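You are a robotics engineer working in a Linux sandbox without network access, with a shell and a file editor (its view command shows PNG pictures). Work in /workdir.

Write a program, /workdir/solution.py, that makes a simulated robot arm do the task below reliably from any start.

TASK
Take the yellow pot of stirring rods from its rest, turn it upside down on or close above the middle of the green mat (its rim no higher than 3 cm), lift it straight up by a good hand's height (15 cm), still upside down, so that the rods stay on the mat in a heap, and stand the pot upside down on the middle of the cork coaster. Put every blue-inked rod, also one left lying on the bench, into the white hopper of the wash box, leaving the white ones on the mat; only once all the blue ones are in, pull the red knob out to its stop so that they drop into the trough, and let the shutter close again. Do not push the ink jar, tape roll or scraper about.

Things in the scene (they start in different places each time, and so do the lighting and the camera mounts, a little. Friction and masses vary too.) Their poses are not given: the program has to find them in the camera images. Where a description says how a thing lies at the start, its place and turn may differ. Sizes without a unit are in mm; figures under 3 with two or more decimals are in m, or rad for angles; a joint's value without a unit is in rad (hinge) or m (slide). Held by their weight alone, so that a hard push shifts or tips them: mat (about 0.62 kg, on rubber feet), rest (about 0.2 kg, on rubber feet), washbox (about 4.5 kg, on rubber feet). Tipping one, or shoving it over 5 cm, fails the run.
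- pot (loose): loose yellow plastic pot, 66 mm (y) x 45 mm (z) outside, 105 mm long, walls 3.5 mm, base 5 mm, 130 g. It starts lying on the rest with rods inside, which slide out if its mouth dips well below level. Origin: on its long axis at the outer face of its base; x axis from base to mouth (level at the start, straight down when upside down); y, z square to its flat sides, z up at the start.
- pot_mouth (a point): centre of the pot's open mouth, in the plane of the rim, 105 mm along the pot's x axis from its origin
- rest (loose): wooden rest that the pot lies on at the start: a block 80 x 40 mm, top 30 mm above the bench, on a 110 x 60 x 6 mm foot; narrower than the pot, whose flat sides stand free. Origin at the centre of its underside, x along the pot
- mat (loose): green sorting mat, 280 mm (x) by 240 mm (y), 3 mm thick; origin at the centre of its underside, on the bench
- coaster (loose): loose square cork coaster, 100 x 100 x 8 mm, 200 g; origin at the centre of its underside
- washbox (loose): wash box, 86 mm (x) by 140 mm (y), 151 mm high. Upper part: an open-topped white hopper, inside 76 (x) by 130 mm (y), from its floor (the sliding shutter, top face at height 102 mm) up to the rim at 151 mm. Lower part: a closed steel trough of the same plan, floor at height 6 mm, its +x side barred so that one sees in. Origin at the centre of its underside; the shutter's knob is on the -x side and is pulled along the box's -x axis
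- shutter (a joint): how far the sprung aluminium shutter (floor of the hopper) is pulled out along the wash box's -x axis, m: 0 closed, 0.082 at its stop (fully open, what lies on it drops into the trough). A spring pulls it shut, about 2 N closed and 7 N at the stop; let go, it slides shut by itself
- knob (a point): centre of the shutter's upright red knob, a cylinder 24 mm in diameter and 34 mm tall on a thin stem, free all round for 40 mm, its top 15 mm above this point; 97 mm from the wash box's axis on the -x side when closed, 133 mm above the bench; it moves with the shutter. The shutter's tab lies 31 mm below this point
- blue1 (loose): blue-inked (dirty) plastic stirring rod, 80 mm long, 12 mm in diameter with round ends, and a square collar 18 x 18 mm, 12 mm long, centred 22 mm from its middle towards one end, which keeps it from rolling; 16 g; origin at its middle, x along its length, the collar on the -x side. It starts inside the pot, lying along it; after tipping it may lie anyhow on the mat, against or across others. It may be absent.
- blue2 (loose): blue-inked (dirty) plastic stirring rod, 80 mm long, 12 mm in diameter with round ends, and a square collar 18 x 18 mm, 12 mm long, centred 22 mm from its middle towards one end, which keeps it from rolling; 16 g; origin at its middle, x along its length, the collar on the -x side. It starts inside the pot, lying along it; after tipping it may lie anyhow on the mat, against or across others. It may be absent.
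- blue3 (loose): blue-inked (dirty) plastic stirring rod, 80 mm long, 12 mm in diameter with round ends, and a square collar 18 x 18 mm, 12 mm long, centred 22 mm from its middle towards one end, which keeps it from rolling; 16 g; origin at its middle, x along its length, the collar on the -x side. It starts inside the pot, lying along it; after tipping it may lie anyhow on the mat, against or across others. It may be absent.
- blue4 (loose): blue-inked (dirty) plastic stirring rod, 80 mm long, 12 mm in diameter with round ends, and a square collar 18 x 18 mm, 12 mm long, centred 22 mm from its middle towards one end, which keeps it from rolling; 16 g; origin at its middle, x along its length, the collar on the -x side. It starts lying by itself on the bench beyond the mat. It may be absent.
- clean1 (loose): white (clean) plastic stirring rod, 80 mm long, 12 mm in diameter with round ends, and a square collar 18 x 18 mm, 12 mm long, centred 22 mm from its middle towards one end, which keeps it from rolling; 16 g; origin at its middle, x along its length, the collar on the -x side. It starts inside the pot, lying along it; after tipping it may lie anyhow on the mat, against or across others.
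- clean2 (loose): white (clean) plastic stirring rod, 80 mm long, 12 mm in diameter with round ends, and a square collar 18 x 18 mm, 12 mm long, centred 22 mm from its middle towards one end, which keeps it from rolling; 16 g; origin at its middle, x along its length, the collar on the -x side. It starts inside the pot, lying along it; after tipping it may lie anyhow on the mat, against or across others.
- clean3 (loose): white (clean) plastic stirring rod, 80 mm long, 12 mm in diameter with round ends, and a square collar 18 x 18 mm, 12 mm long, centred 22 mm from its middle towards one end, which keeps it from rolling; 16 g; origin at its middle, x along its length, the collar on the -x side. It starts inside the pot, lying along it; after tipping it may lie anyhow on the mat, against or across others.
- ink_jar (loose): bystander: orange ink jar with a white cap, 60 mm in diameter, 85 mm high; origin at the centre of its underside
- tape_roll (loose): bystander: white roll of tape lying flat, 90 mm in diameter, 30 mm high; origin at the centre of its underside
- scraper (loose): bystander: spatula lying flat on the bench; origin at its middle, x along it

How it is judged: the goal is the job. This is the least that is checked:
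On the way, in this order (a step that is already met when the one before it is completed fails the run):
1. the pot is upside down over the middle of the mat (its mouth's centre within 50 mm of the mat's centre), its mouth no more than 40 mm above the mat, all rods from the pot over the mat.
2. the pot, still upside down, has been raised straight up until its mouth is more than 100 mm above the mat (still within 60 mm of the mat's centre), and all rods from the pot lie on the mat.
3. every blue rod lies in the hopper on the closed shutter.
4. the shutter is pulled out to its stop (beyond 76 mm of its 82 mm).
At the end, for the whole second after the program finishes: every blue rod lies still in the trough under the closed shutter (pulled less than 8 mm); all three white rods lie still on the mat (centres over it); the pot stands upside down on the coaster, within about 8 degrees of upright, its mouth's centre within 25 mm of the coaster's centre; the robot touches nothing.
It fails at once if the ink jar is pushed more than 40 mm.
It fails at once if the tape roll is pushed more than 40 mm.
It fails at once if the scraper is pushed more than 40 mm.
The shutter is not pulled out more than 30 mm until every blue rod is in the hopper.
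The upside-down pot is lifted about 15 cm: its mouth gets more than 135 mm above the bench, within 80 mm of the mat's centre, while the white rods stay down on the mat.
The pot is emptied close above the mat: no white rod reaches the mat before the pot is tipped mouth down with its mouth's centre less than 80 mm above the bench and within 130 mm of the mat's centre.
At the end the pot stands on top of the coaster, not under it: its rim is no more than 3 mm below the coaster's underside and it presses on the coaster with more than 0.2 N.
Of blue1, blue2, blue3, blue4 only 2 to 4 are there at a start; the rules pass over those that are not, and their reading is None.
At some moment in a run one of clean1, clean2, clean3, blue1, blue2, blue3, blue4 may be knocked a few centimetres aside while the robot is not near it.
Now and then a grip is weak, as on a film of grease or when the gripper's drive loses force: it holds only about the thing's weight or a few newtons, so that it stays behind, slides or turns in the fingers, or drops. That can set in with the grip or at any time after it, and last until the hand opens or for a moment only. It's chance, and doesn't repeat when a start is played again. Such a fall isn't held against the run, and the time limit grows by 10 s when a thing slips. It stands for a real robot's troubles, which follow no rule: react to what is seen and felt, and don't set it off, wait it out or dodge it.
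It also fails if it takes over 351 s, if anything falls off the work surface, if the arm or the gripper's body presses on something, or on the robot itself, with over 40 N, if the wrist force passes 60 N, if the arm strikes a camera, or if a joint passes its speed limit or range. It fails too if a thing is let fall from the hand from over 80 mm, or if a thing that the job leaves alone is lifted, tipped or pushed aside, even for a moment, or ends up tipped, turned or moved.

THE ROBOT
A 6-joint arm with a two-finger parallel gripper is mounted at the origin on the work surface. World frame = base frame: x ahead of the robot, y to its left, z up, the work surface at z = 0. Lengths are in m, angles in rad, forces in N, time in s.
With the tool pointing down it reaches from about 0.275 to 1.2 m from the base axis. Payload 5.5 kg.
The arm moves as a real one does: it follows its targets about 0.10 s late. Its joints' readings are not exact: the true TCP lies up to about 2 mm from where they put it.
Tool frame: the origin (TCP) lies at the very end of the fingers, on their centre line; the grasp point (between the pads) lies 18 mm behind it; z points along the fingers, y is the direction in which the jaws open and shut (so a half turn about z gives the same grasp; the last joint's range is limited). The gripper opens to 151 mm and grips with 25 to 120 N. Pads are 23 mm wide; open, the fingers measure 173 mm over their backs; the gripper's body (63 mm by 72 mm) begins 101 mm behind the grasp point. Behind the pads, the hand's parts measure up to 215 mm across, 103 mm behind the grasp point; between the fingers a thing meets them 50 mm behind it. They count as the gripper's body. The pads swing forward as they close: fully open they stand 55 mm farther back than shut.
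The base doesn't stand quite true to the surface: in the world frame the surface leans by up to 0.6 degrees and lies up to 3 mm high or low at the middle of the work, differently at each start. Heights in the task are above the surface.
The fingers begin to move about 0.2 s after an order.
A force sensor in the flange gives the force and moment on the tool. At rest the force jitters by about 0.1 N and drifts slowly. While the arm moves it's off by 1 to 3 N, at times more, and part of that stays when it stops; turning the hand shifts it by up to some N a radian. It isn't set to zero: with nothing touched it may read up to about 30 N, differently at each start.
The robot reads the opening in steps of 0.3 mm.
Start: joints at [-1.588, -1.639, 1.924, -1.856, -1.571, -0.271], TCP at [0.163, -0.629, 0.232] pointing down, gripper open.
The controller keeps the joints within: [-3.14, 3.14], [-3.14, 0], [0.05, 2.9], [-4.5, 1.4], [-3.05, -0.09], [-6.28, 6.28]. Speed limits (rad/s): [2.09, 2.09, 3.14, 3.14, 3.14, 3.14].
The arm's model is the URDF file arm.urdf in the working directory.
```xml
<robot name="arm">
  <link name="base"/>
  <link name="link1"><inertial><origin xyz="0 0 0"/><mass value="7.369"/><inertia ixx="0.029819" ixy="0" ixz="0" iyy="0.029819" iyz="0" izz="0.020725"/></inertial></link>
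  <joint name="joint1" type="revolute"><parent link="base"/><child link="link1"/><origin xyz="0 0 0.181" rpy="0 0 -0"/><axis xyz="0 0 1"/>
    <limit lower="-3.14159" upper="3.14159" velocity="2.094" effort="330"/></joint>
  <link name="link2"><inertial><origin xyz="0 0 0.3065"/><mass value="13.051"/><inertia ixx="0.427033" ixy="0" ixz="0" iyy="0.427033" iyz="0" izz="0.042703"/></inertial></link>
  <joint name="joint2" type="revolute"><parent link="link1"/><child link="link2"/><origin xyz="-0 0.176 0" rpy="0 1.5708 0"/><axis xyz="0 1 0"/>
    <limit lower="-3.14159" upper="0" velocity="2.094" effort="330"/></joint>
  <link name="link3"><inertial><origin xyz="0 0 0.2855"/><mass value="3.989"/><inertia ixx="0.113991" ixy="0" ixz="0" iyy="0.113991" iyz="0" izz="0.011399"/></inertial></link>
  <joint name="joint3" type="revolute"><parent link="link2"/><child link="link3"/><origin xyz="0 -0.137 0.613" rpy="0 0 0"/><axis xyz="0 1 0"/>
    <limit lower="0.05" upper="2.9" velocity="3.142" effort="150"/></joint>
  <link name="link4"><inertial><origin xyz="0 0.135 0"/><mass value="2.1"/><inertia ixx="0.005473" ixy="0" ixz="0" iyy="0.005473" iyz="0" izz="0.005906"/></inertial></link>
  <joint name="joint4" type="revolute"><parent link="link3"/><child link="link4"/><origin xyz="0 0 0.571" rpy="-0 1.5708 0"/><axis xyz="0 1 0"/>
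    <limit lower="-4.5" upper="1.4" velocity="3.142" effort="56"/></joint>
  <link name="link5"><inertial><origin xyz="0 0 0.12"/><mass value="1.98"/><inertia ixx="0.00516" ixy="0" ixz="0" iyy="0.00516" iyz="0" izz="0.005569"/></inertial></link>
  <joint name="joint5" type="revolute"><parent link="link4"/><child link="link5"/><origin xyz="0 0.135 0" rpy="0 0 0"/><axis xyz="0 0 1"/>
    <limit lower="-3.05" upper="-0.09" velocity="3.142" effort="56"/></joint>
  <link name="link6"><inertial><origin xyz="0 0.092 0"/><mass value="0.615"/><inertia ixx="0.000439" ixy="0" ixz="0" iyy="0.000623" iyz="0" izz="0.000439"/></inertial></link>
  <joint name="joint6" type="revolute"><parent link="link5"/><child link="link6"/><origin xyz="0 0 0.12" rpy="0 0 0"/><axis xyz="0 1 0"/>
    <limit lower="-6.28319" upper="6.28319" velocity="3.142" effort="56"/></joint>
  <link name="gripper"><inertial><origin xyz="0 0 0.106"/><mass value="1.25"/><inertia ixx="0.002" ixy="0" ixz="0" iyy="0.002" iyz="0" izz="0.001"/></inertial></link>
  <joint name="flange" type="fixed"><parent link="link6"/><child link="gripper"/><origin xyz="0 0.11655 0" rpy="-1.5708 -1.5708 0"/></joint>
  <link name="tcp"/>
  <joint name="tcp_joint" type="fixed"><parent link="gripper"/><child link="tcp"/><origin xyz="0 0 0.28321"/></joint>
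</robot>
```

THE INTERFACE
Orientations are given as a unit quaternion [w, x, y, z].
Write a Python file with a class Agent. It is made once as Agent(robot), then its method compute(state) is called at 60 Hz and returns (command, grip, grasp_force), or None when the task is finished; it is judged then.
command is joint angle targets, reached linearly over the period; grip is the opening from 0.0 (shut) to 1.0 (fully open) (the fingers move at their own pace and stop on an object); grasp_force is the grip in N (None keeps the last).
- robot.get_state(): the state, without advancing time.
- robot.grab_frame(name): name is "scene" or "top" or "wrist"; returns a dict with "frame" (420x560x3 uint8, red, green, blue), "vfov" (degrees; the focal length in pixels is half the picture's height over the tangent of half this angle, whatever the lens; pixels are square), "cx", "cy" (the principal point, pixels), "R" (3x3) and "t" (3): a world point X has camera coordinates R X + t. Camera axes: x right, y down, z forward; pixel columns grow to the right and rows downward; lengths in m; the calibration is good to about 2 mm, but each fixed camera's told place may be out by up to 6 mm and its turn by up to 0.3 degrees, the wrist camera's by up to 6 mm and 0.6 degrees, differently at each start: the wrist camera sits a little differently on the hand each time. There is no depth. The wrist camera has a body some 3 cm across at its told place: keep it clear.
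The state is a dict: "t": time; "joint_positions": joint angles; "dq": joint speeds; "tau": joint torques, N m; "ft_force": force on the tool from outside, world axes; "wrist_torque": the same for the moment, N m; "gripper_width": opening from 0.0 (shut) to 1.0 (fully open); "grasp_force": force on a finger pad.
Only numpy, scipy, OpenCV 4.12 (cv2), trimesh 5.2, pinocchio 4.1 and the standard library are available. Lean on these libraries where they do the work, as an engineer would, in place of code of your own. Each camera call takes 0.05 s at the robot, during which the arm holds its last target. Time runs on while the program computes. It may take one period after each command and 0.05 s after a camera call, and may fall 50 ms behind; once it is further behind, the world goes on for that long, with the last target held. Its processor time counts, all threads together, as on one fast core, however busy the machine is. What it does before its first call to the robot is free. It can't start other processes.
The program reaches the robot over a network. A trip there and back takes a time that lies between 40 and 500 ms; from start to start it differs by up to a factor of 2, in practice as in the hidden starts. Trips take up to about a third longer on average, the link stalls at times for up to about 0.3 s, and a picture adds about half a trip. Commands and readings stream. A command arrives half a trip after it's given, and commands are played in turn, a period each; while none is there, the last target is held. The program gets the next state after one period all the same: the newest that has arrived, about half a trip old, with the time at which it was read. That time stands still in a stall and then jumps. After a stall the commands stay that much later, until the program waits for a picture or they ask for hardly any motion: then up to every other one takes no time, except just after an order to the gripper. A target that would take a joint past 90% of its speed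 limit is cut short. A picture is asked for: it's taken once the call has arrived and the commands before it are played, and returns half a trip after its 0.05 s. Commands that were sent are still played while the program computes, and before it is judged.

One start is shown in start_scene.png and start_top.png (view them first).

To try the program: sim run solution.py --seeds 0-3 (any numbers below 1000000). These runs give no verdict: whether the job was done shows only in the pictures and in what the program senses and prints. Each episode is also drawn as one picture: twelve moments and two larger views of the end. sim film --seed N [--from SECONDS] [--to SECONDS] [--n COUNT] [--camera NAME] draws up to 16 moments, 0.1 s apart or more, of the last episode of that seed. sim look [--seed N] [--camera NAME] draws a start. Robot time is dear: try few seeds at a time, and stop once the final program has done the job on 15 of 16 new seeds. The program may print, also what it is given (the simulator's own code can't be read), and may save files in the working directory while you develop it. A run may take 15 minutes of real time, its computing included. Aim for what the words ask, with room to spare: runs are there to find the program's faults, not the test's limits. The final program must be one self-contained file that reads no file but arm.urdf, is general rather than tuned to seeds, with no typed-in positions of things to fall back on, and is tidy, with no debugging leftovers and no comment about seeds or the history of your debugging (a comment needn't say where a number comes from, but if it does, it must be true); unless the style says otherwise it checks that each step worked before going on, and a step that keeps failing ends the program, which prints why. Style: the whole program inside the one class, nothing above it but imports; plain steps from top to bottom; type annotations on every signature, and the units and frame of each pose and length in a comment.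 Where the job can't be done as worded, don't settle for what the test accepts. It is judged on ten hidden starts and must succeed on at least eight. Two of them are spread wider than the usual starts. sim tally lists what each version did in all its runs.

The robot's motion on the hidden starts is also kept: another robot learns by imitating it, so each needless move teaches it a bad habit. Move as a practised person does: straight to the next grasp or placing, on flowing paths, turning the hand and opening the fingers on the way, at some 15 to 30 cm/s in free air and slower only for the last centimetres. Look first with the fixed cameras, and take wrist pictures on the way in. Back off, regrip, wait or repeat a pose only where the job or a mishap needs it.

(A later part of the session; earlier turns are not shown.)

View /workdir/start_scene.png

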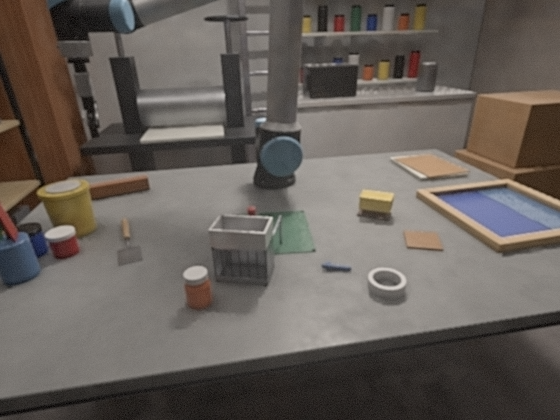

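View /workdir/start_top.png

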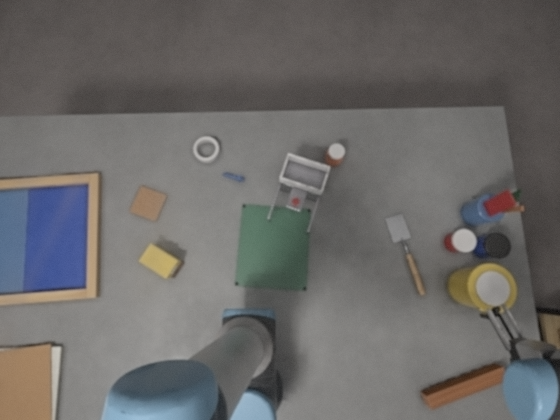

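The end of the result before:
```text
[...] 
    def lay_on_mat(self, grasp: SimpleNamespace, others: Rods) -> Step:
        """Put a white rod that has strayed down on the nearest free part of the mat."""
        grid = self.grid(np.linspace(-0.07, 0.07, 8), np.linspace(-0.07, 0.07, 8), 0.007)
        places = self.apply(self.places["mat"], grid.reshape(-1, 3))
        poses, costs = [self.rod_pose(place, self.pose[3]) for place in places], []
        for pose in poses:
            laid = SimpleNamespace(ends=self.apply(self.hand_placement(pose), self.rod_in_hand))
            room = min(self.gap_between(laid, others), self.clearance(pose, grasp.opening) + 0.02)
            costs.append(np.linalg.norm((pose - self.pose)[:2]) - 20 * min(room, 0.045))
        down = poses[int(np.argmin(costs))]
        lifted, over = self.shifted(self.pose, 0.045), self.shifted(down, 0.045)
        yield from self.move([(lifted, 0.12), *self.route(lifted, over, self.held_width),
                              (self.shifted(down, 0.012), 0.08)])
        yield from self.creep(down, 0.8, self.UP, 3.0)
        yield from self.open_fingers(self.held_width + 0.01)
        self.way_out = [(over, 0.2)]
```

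```bash
cd /workdir; cat dev/p_head.py; sed -n 255,300p dev/p_pot.py; sed -n 1,90p dev/p_rods.py; cat dev/p_shut.py
```

```bash
cd /workdir; cat dev/p_mot.py
```

```text
from collections.abc import Callable, Generator, Sequence
from itertools import product
from operator import attrgetter, itemgetter
from types import SimpleNamespace
from typing import Any

import cv2
import numpy as np
import pinocchio as pin
from scipy.optimize import least_squares
from scipy.spatial.distance import cdist


class Agent:
    """Empties the pot on the mat, stands it on the coaster and sends the blue rods to the trough.

    Lengths are in m, angles in rad, forces in N, times in s, and places, poses and placements in
    the world frame, unless a comment says otherwise.

    hand pose: [x, y, z, yaw, lean], that is the TCP, the level direction square to the jaws that
        points away from the wrist camera, and how far the fingers lean from straight down to it.
    placement: a 4x4 matrix from a thing's own frame to the world frame.
    view: a picture with its camera's placement and lens, and a mask of what the hand hides.
    rod: its colour, its `ends` (the centres of its collar and of its far end), the world z of
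        the `floor` under it, a `score` for how clearly it is seen, and whether it is `near` the
        place looked at.
    site: a `place` on the mat or bench where rods are expected, their rough `yaw`, and whether
        they may be `crowded`.
    grasp: a rod, the hand `pose` that grips it, the hand pose of `entry` to which the fingers
        come down, its `width` there, the fingers' `opening`, their `margin` to other rods,
        whether it is `raised` off the floor, the world z `above` all rods near it, and a cost.
    """

    Step = Generator[None, None, Any]  # yields once per control period
    Legs = Sequence[tuple[np.ndarray, float]]  # hand poses, each with the speed (m/s) towards it
    Rods = Views = Sequence[SimpleNamespace]

    # The arm.
    RATE = 60  # commands per s
    FAST = 0.28  # m/s in free air
    TURN_SPEED = 1.5  # rad/s of the hand
    JOINT_SPEED = np.array([1.6, 1.6, 2.3, 2.3, 2.3, 2.3])  # rad/s, about 3/4 of the limits
    JOINT_LOW = np.array([-3.0, -3.0, 0.3, -4.3, -2.85, -6.0])  # rad, inside the joints' ranges
    JOINT_HIGH = np.array([3.0, -0.15, 2.72, 1.2, -0.29, 6.0])
    ARM_ZONE = 0.27  # m round the base axis, where the hand cannot work
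    UP = np.array([0.0, 0.0, 1.0])

    # The hand.
    GRIP_FORCE = 25.0  # N; gentle, so that a thing gives way in the fingers if it jams
    FULL_OPENING = 0.151  # m between the pads
    LINK = 0.0795  # m, the links on which the fingers swing
    PAD_CENTRE, PAD_WIDTH = 0.018, 0.023  # m: from the fingertips to the grasp point, and across
    # Outline edges of one fully open finger as the wrist camera sees it: m, tool frame.
    FINGER_EDGES = np.array([
        [[-9.6, 76.0, -55.0], [8.6, 76.0, -55.0]],
        [[11.2, 80.5, -55.0], [11.2, 84.2, -55.0]],
        [[10.0, 86.8, -59.0], [10.0, 86.8, -82.0]],
        [[12.0, 14.5, -116.6], [12.0, 51.3, -104.45]],
        [[8.8, 8.4, -122.0], [11.5, 8.4, -122.0]],
        [[15.0, 0.0, -131.9], [15.0, 6.0, -131.9]],
    ]) / 1000
    # Balls that fill the gripper's body and the wrist camera: x, y, z, radius in m, tool frame.
    HAND_BALLS = np.array([[0, 0, -0.15, 0.038], [0, 0, -0.19, 0.046], [0, 0, -0.23, 0.046],
                           [0, 0, -0.28, 0.05], [0, 0, -0.33, 0.055], [0.08, 0, -0.223, 0.028]])

    # The things. Colours are a hue and its tolerance, in degrees.
    YELLOW, GREEN, CORK, BLUE = (52, 14), (146, 30), (28, 9), (222, 18)
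    RED, ORANGE = (0, 9), (18, 8)
    FAR_BLUE = (212, 26)  # from afar, a rod's colour runs into the mat's
    # Boxes are [lowest corner, highest corner]: m, each in its thing's own frame.
    POT = np.array([[0.0, -0.033, -0.0225], [0.105, 0.033, 0.0225]])
    MAT = np.array([[-0.14, -0.12, 0.003], [0.14, 0.12, 0.003]])
    COASTER = np.array([[-0.05, -0.05, 0.0], [0.05, 0.05, 0.008]])
    REST = np.array([[-0.055, -0.03, 0.0], [0.055, 0.03, 0.03]])
    HOPPER = np.array([[-0.043, -0.07, 0.0], [0.043, 0.07, 0.151]])
    WASH_BOX = (HOPPER,
                np.array([[-0.118, -0.032, 0.095], [-0.043, 0.032, 0.104]]),  # the shutter's tab
                np.array([[-0.109, -0.012, 0.104], [-0.085, 0.012, 0.148]]),  # the knob
                np.array([[-0.168, 0.06, 0.092], [-0.043, 0.072, 0.106]]),  # two rails
                np.array([[-0.168, -0.072, 0.092], [-0.043, -0.06, 0.106]]),
                np.array([[-0.168, 0.06, 0.0], [-0.15, 0.072, 0.1]]),  # their legs
                np.array([[-0.168, -0.072, 0.0], [-0.15, -0.06, 0.1]]))
    BYSTANDERS = (("jar", 0.03, 0.085), ("tape", 0.045, 0.03))  # name, radius and height in m
    KNOB = np.array([-0.097, 0.0, 0.133])  # m, wash box frame, shutter closed
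    SHUTTER_TOP, SHUTTER_TRAVEL = 0.102, 0.082  # m, wash box frame
    MAT_DOT = np.array([0.1335, 0.1144, 0.003])  # m, mat frame: the black dot in one corner
    ROD_ENDS = np.array([-0.022, 0.034])  # m along a rod from its middle
    ROD_AT_REST = np.array([0.009, 0.006])  # m, how high a rod's ends lie over a flat floor
    FLAT = (0.01, 0.01, 1e-4, 1e-4, 1e-4, 0.1)  # m and rad: the doubt about a thing standing flat

    # The way of working.
    POT_LEAN = np.radians(20)  # of the fingers towards the mouth when they take the lying pot
    RIM_HEIGHT = 0.026  # m above the mat while the pot is turned over
    HEAP_HEIGHT = 0.039  # m, a little more than two collars on top of each other
    LIFT = 0.15  # m, of the emptied pot
    ROD_OPENING = 0.03  # m, on the way to a rod
    MOST_TRIES, MOST_ROD_VISITS = 4, 20

    class Failure(Exception):
        """A step has failed for good."""

    class Slip(Exception):
        """The thing that should be in the hand is not held as it should be."""

            middle = self.unproject(view, self.project(view, patch.place[None]), height)[0]
            along = self.nearest_angle(patch.yaw + turn, yaw, np.pi)
            guess = self.placement(middle, [0, 0, along]) @ self.placement([0, 0, 0], [0, dip, 0])
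            pot, share = self.fit(view, yellow, self.corners(box) - box.mean(0), guess,
                                  [0.01, 0.01, 0.01, 0.05, 0.1, 0.1], 20)
            fits.append((pot @ self.placement(-box.mean(0)), box, share))
        self.places["pot"], self.pot_box, share = max(fits, key=itemgetter(2))
        self.require(share > 0.5, "the pot cannot be made out")

    # ------------------------------------------------------------------ the rods

    def put_blue_rods_in_hopper(self) -> Step:
        """Visit every site with rods, until no camera sees a blue one outside the hopper."""
        heap = self.places["mat"][:3, 3] + 0.045 * self.heading(self.heap_yaw)
        self.rod_sites.insert(0, self.site(heap, self.heap_yaw))
        for _ in range(self.MOST_ROD_VISITS):
            for camera in ("top", "scene"):
                if not self.rod_sites:
                    self.rod_sites = [site for site in self.blue_patches(self.look(camera))
                                      if not self.is_among(site, self.empty_sites, 0.04)]
            if not self.rod_sites:
                self.require(self.in_hopper > 0, "no blue rod was found")
                return
            yield from self.visit(self.rod_sites.pop(0))
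        raise self.Failure("the blue rods keep getting away")

    def visit(self, site: SimpleNamespace) -> Step:
        """Look at a site and take one rod from it to where it belongs."""
        rods = yield from self.inspect(site)
        wanted = [rod for rod in rods if rod.near and self.is_misplaced(rod)]
        grasp = self.choose_grasp(wanted, rods)
        staying = [rod for rod in rods if grasp is None or rod is not grasp.rod]
        self.update_sites(wanted, staying)
        if not wanted:
            self.empty_sites.append(site)
            return
        if grasp is None:
            yield from self.loosen(wanted[0], rods)
            return
        try:
            yield from self.pick_up(grasp)
            if grasp.rod.colour == "blue":
                yield from self.drop_in_hopper(grasp)
            else:
                yield from self.lay_on_mat(grasp, staying)
        except self.Slip:
            self.report(f"the {grasp.rod.colour} rod is not held; looking for it")
            yield from self.open_fingers(grasp.opening)
            self.note_lost_rod(grasp)

    def update_sites(self, seen: Rods, staying: Rods) -> None:
        """Drop old notes of the rods `seen` from near, and note all misplaced rods that stay."""
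        known = [self.site_of(rod, staying) for rod in seen]
        self.rod_sites = [old for old in self.rod_sites if not self.is_among(old, known, 0.05)]
        for rod in filter(self.is_misplaced, staying):
            site = self.site_of(rod, staying)
            if rod.near:
                self.rod_sites.insert(0, site)
            elif not self.is_among(site, self.rod_sites + self.empty_sites, 0.06):
                self.rod_sites.append(site)

    def note_lost_rod(self, grasp: SimpleNamespace) -> None:
        """Plan to look for a rod below where it was lost, or beside the hopper if that is there."""
        self.failed_grasps.append(grasp.pose)
        self.empty_sites = []
        self.way_out = [(self.shifted(self.pose, max(grasp.above + 0.015 - self.pose[2], 0)), 0.15)]
        way_back = np.linspace(self.lost_at, grasp.pose[:3], 40) * [1, 1, 0]
        gaps = self.box_distance(self.local("box", way_back), self.HOPPER)
        self.in_hopper += int(gaps[0] < 0.01)
        place = way_back[np.minimum(gaps, 0.05).argmax()] + grasp.rod.ends.mean(0) - grasp.pose[:3]
        self.rod_sites.insert(0, self.site(place, self.pose[3]))

    def site(self, place: np.ndarray, yaw: float) -> SimpleNamespace:
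        """The site under a place (m) where rods lie along `yaw`; on the mat, others may be near."""
        return SimpleNamespace(place=np.r_[place[:2], self.floor_height(place)], yaw=yaw,
                               crowded=self.inside_mat(place) > 0)

    def site_of(self, rod: SimpleNamespace, others: Rods) -> SimpleNamespace:
        """The site of a rod that has been seen among others."""
        site = self.site(rod.ends.mean(0), self.yaw_of(rod.ends[1] - rod.ends[0]))
        site.crowded = self.gap_between(rod, others) < 0.035
        return site

    @staticmethod
    def is_among(site: SimpleNamespace, sites: Sequence[SimpleNamespace], within: float) -> bool:
        """Whether a site is `within` some distance (m) of one of `sites`."""
        return any(np.linalg.norm(site.place - other.place) < within for other in sites)

    def is_misplaced(self, rod: SimpleNamespace) -> bool:
        """Whether a rod is blue, or white and clearly on the mat's very edge or just beyond it."""
        inside = self.inside_mat(self.rod_points(rod.ends, [0])[0])
        return rod.colour == "blue" or (rod.score > 0.9 and -0.06 < inside < 0.006)

    def gap_between(self, rod: SimpleNamespace, others: Rods) -> float:
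        """The least level distance (m) between a rod's axis and the axes of the other rods."""
        axis = self.rod_balls(rod.ends)[0][:, :2]
        return min((cdist(axis, self.rod_balls(other.ends)[0][:, :2]).min()
                    for other in others if other is not rod), default=np.inf)

    # ------------------------------------------------------------------ the wash box

    def work_shutter(self) -> Step:
        """Pull the knob to its stop, lead it back, and see that the hopper is empty and shut.

        The jaws close fore and aft of the knob, so that the pull does not rely on friction.
        """
        box, ajar = self.places["box"], 0.0  # m, how far the shutter has stayed open
        for _ in range(self.MOST_TRIES):
            yaw = self.hand_yaw(self.yaw_of(box[:3, 1]), self.apply(box, self.KNOB), 0.5)
            at_knob = self.knob_pose(ajar + 0.002, yaw)  # so as never to press the shutter in
            yield from self.travel(self.shifted(at_knob, 0.045), 0.042, [(at_knob, 0.12)])
            try:
                at_stop = yield from self.pull_knob(yaw)
            except self.Slip:
                at_stop = False
            yield from self.open_fingers(0.042)
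            away = at_knob + np.r_[0.04 * self.heading(yaw) + 0.075 * self.UP, 0.0, 0.0]
            yield from self.move([(self.shifted(self.pose, 0.045), 0.2), (away, 0.2)])
            view = yield from self.glance()
            knob = self.find_knob(view)
            self.require(knob is not None, "the knob is not back at the wash box")
            ajar = self.KNOB[0] - knob[0]
            if at_stop and ajar < 0.006 and not self.blue_in_hopper(view):
                return
            self.report("the hopper is not seen empty and shut; pulling again")
        raise self.Failure("the shutter does not empty the hopper")

    def pull_knob(self, yaw: float) -> Step:
        """Grip the knob, draw it out and lead it back; give whether its stop was felt."""
        yield from self.take_hold(0.018, 0.028)
        yield from self.move([(self.knob_pose(self.SHUTTER_TRAVEL - 0.0015, yaw), 0.12)])
        beyond = self.knob_pose(self.SHUTTER_TRAVEL + 0.0085, yaw)
        at_stop = yield from self.creep(beyond, 2.2, self.places["box"][:3, 0], 2.0)
        yield from self.wait(0.3)
        at_stop = at_stop and abs(self.opening() - self.held_width) < 0.003
        yield from self.move([(self.knob_pose(0.006, yaw), 0.12)])
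        return at_stop

    def knob_pose(self, pulled: float, yaw: float) -> np.ndarray:
        """The hand pose at `yaw` with the pads on the knob, the shutter `pulled` out (m)."""
        knob = self.apply(self.places["box"], self.KNOB - [pulled, 0, 0])
        return self.hand_pose(np.array([0, 0, -0.013]), knob, yaw, 0.0)

    def find_knob(self, view: SimpleNamespace) -> np.ndarray | None:
        """The knob's centre (m, wash box frame), if a wrist view shows the whole of its red top."""
        steps = np.arange(-70, 71) * 0.0005
        grid = self.KNOB + self.grid(steps, steps, 0.0)
        pixels = self.project(view, self.apply(self.places["box"], grid + 0.015 * self.UP))
        radii = np.hypot(*np.meshgrid(steps[38:103], steps[38:103]))
        disc, ring = np.float32(radii < 0.012), np.float32(np.abs(radii - 0.0142) < 0.0018)
        match = cv2.filter2D(self.sample(self.tint(view, self.RED), pixels), -1,
                             disc / disc.sum() - ring / ring.sum(), borderType=cv2.BORDER_CONSTANT)
        best = np.unravel_index(match.argmax(), match.shape)
        covered = cv2.dilate(self.sample(view.hidden, pixels, 1), np.uint8(radii < 0.011))
        return grid[best] if match[best] > 0.15 and not covered[best] else None

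    def measure_wash_box(self, view: SimpleNamespace) -> None:
        """Place the wash box by its knob and the hopper's rim, if a wrist view shows them."""
        knob = self.find_knob(view)
        if knob is None:
            return
        at_knob = self.places["box"] @ self.placement(knob)
        loop = np.array([[1, 1], [1, -1], [-1, -1], [-1, 1]])
        rim = np.vstack([loop * self.HOPPER[1, :2], loop[::-1] * (self.HOPPER[1, :2] - 0.005)])
        rim = np.c_[rim, np.full(8, self.HOPPER[1, 2])] - self.KNOB
        edges, white = np.c_[np.arange(8), [1, 2, 3, 0, 5, 6, 7, 4]], self.whiteness(view)
        guesses = [at_knob @ self.placement([0, 0, 0], [0, 0, turn]) for turn in (0, 0.04, -0.04)]
        fits = [self.fit(view, white, rim, guess, [3e-4, 3e-4, 3e-4, 1e-4, 1e-4, 0.03], 4, edges)
                for guess in guesses]
        turned, share = max(fits, key=itemgetter(1))
        self.places["box"] = (turned if share > 0.45 else at_knob) @ self.placement(-self.KNOB)

    def blue_in_hopper(self, view: SimpleNamespace) -> bool:
        """Whether a wrist view shows a blue rod on the shutter."""
        grid = self.grid(np.linspace(-0.034, 0.034, 20), np.linspace(-0.06, 0.06, 35),
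                         self.SHUTTER_TOP + 0.008)
        pixels = self.project(view, self.apply(self.places["box"], grid))
        return np.mean(self.sample(self.rod_colours(view)["blue"], pixels) > 0.5) > 0.015
```

```text
    # ------------------------------------------------------------------ moving

    def travel(self, goal: np.ndarray, opening: float, then: Legs = ()) -> Step:
        """Leave what has been let go, and flow on to `goal` and beyond, going to `opening` (m)."""
        out, self.way_out = self.way_out, []
        legs = self.route(out[-1][0] if out else self.pose, goal, opening)
        yield from self.move([*out, *legs, *then], opening=opening, after=len(out))

    def route(self, start: np.ndarray, goal: np.ndarray, opening: float, room: float = 0.025,
              ignore: Sequence[str] = ()) -> Legs:
        """Legs between two hand poses that keep some `room` (m): straight, or else arched."""
        def gap(pose: np.ndarray) -> float:
            """The hand's clearance (m) at a pose."""
            return self.clearance(pose, max(opening, self.opening()), None, ignore)

        wanted = min(room, 0.9 * gap(start), 0.9 * gap(goal))
        top, ways = max(start[2], goal[2]), [[start, goal]]
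        for rise, part in ((0, 0.5), (0, 0.25), (0, 0), (0.04, 0.25), (0.04, 0), (0.1, 0)):
            vias = [start + part * (goal - start), goal + part * (start - goal)]
            if rise == 0:
                vias = [vias[int(start[2] > goal[2])]]
            ways.append([start, *(np.r_[via[:2], top + rise, via[3:]] for via in vias), goal])
        for way in ways:
            if all(gap(pose) >= wanted for first, last in zip(way, way[1:])
                   for pose in self.between(first, last, 0.03)):
                break
        return [(pose, self.FAST) for pose in way[1:]]

    def move(self, legs: Legs, blend: float = 0.4, opening: float | None = None,
             after: int = 0) -> Step:
        """Flow through hand poses, each reached at its speed (m/s), with corners rounded.

        `blend` (s) is the time taken to change speed. The fingers go to `opening` (m) `after`
        some number of legs. Raises Slip, after braking, if the thing carried is lost on the way.
        """
        poses, times, starts, joints = [self.pose], [0.0], [], self.joints
        for goal, speed in legs:
            starts.append(times[-1])
            for pose in self.between(poses[-1], goal, 0.02):
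                last, joints = joints, self.solve(pose, joints, 0.08)
                self.require(joints is not None, "the arm cannot reach the next pose")
                change = pose - poses[-1]
                times.append(times[-1] + max(np.linalg.norm(change[:3]) / speed, 1e-4,
                                             np.abs(change[3:]).max() / self.TURN_SPEED,
                                             np.max(np.abs(joints - last) / self.JOINT_SPEED)))
                poses.append(pose)
        window = np.hanning(int(blend * self.RATE) + 2)[1:-1]
        ticks = np.arange(1 - len(window), times[-1] * self.RATE + len(window)) / self.RATE
        path = np.column_stack([np.interp(ticks, times, axis) for axis in np.transpose(poses)])
        tick, lost = 0, False
        while tick + len(window) <= len(path):
            yield from self.command(window @ path[tick:tick + len(window)] / window.sum())
            tick += 1
            if opening is not None and tick > starts[after] * self.RATE:
                self.grip = opening
            if not lost and self.has_slipped():
                lost, self.lost_at = True, self.measured_tcp()
                path = np.pad(path[:tick + len(window)], ((0, len(window)), (0, 0)), "edge")
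        if lost:
            raise self.Slip

    def creep(self, goal: np.ndarray, seconds: float, against: np.ndarray, limit: float) -> Step:
        """Go slowly to a hand pose, feeling for a force along the unit vector `against`.

        If that rises by `limit` (N), return to just before where it began and give True. The
        commands never run far ahead of the readings, so a stalled link cannot hide a touch.
        """
        path = np.linspace(self.pose, goal, int(seconds * self.RATE) + 2)
        sent, forces = [self.joints], []
        for _ in range(len(path) + 2 * self.RATE):
            if len(sent) == len(path):
                return False
            if np.linalg.norm(self.measured_tcp() - self.pose[:3]) < 0.004:
                yield from self.command(path[len(sent)])
                sent.append(self.joints)
            else:
                yield
            forces.append(self.state["ft_force"] @ against)
            if forces[-1] - np.median(forces[-20:]) > limit and len(sent) > 1:
                break
        reached = np.abs(sent - self.state["joint_positions"]).sum(1).argmin()
        yield from self.command(path[0] + (reached - 5) * (path[1] - path[0]))
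        return True

    def command(self, pose: np.ndarray) -> Step:
        """Order one hand pose for one period."""
        joints = self.solve(pose, self.joints, 0.08)
        self.require(joints is not None, "the arm cannot reach the next pose")
        self.joints, self.pose = joints, pose
        yield

    def wait(self, seconds: float) -> Step:
        """Hold still."""
        for _ in range(round(seconds * self.RATE)):
            yield

    def take_hold(self, least: float, most: float, shut: float = 0.0) -> Step:
        """Grip a thing between `least` and `most` wide, closing no further than `shut` (all m).

        The hand gives way if the fingers press on something beneath them, and a grip that feels
        weak is taken anew. Raises Slip if the thing is not there.
        """
        for _ in range(self.MOST_TRIES):
            self.grip, free, openings = shut, self.state["ft_force"] @ self.UP, [self.opening()]
            for _ in range(3 * self.RATE):
                read_at, pressing = self.state["t"], self.state["ft_force"] @ self.UP - free > 8.0
                yield from self.command(self.shifted(self.pose, 0.0002 * pressing))
                if self.state["t"] > read_at:
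                    openings.append(self.opening())
                stopped = len(openings) > 7 and np.ptp(openings[-6:]) < 0.0004
                if stopped and (openings[-1] < openings[0] - 0.002 or self.grip_is_firm()):
                    break
            if not least < self.opening() < most:
                raise self.Slip
            if self.grip_is_firm():
                self.held_width = self.opening()
                return
            self.report("the grip is weak; taking it anew")
            yield from self.open_fingers(openings[0])
        raise self.Failure("the grip stays weak")

    def open_fingers(self, opening: float) -> Step:
        """Let go, and wait until the fingers are halfway to some opening (m)."""
        self.grip, self.held_width, self.load = opening, None, np.zeros((0, 3))
        halfway = (self.opening() + opening) / 2
        for _ in range(2 * self.RATE):
            yield
            if self.opening() >= halfway:
                return

    def measured_tcp(self) -> np.ndarray:
        """Where (m) the joints' readings put the TCP."""
        return self.tool_at(self.state["joint_positions"])[:3, 3]

    def opening(self) -> float:
        """The measured distance (m) between the pads."""
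        return self.state["gripper_width"] * self.FULL_OPENING

    def grip_is_firm(self) -> bool:
        """Whether the pads press with a good part of the ordered force."""
        return self.state["grasp_force"] > 0.5 * self.GRIP_FORCE

    def has_slipped(self) -> bool:
        """Whether the fingers have closed in on the place of the thing they carried."""
        if self.held_width is None:
            return False
        return self.opening() < (0.005 if self.held_width < 0.03 else self.held_width - 0.007)

    def clearance(self, pose: np.ndarray, opening: float, joints: np.ndarray | None = None,
                  ignore: Sequence[str] = ()) -> float:
        """The least gap (m) between the things on the bench and the hand, its load and wrist."""
        centres, radii = self.finger_balls(opening)
        centres = self.apply(self.hand_placement(pose),
                             np.vstack([centres, self.HAND_BALLS[:, :3], self.load]))
        radii = np.r_[radii, self.HAND_BALLS[:, 3], np.full(len(self.load), 0.006)]
        if joints is not None:
            centres = np.vstack([centres, self.joint_housings(joints)[-3:]])
            radii = np.r_[radii, [0.075] * 3]
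        return float((self.distance_to_things(centres, ignore) - radii).min())

    def distance_to_things(self, points: np.ndarray, ignore: Sequence[str] = ()) -> np.ndarray:
        """Distance (m) of world points from the nearest thing that stands on the bench."""
        boxes = [("rest", self.REST), ("pot", self.pot_box), *product(["box"], self.WASH_BOX)]
        gaps = [self.box_distance(self.local(name, points), box)
                for name, box in boxes if name not in ignore]
        for name, radius, height in self.BYSTANDERS:
            apart = points - self.places[name][:3, 3]
            side_view = np.stack([np.hypot(apart[..., 0], apart[..., 1]), apart[..., 2]], -1)
            gaps.append(self.box_distance(side_view, np.array([[-1, -1], [radius, height]])))
        return np.min(gaps, 0)

    def hand_yaw(self, yaw: float, place: np.ndarray, spare: float, period: float = np.pi) -> float:
        """The nearest like yaw at a place (m) that leaves the last joint some `spare` turn."""
        yaw = self.nearest_angle(yaw, self.pose[3], period)
        last = self.joints[5] + self.yaw_of(place) - self.yaw_of(self.pose) - (yaw - self.pose[3])
        return yaw + period * np.sign(last) * (abs(last) > self.JOINT_HIGH[5] - spare)

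    def reach(self, poses: Sequence[np.ndarray]) -> list[np.ndarray] | None:
        """The joint angles along a series of hand poses; None if one is out of reach."""
        path = [self.joints]
        for pose in poses:
            path.append(self.solve(pose, path[-1]))
            if path[-1] is None:
                return None
        return path[1:]

    @staticmethod
    def between(first: np.ndarray, last: np.ndarray, step: float) -> np.ndarray:
        """Hand poses on the straight way after `first` up to `last`, about `step` (m) apart."""
        length = max(np.linalg.norm((last - first)[:3]), 0.15 * np.abs(last - first)[3:].max())
        return np.linspace(first, last, int(length / step) + 2)[1:]
```

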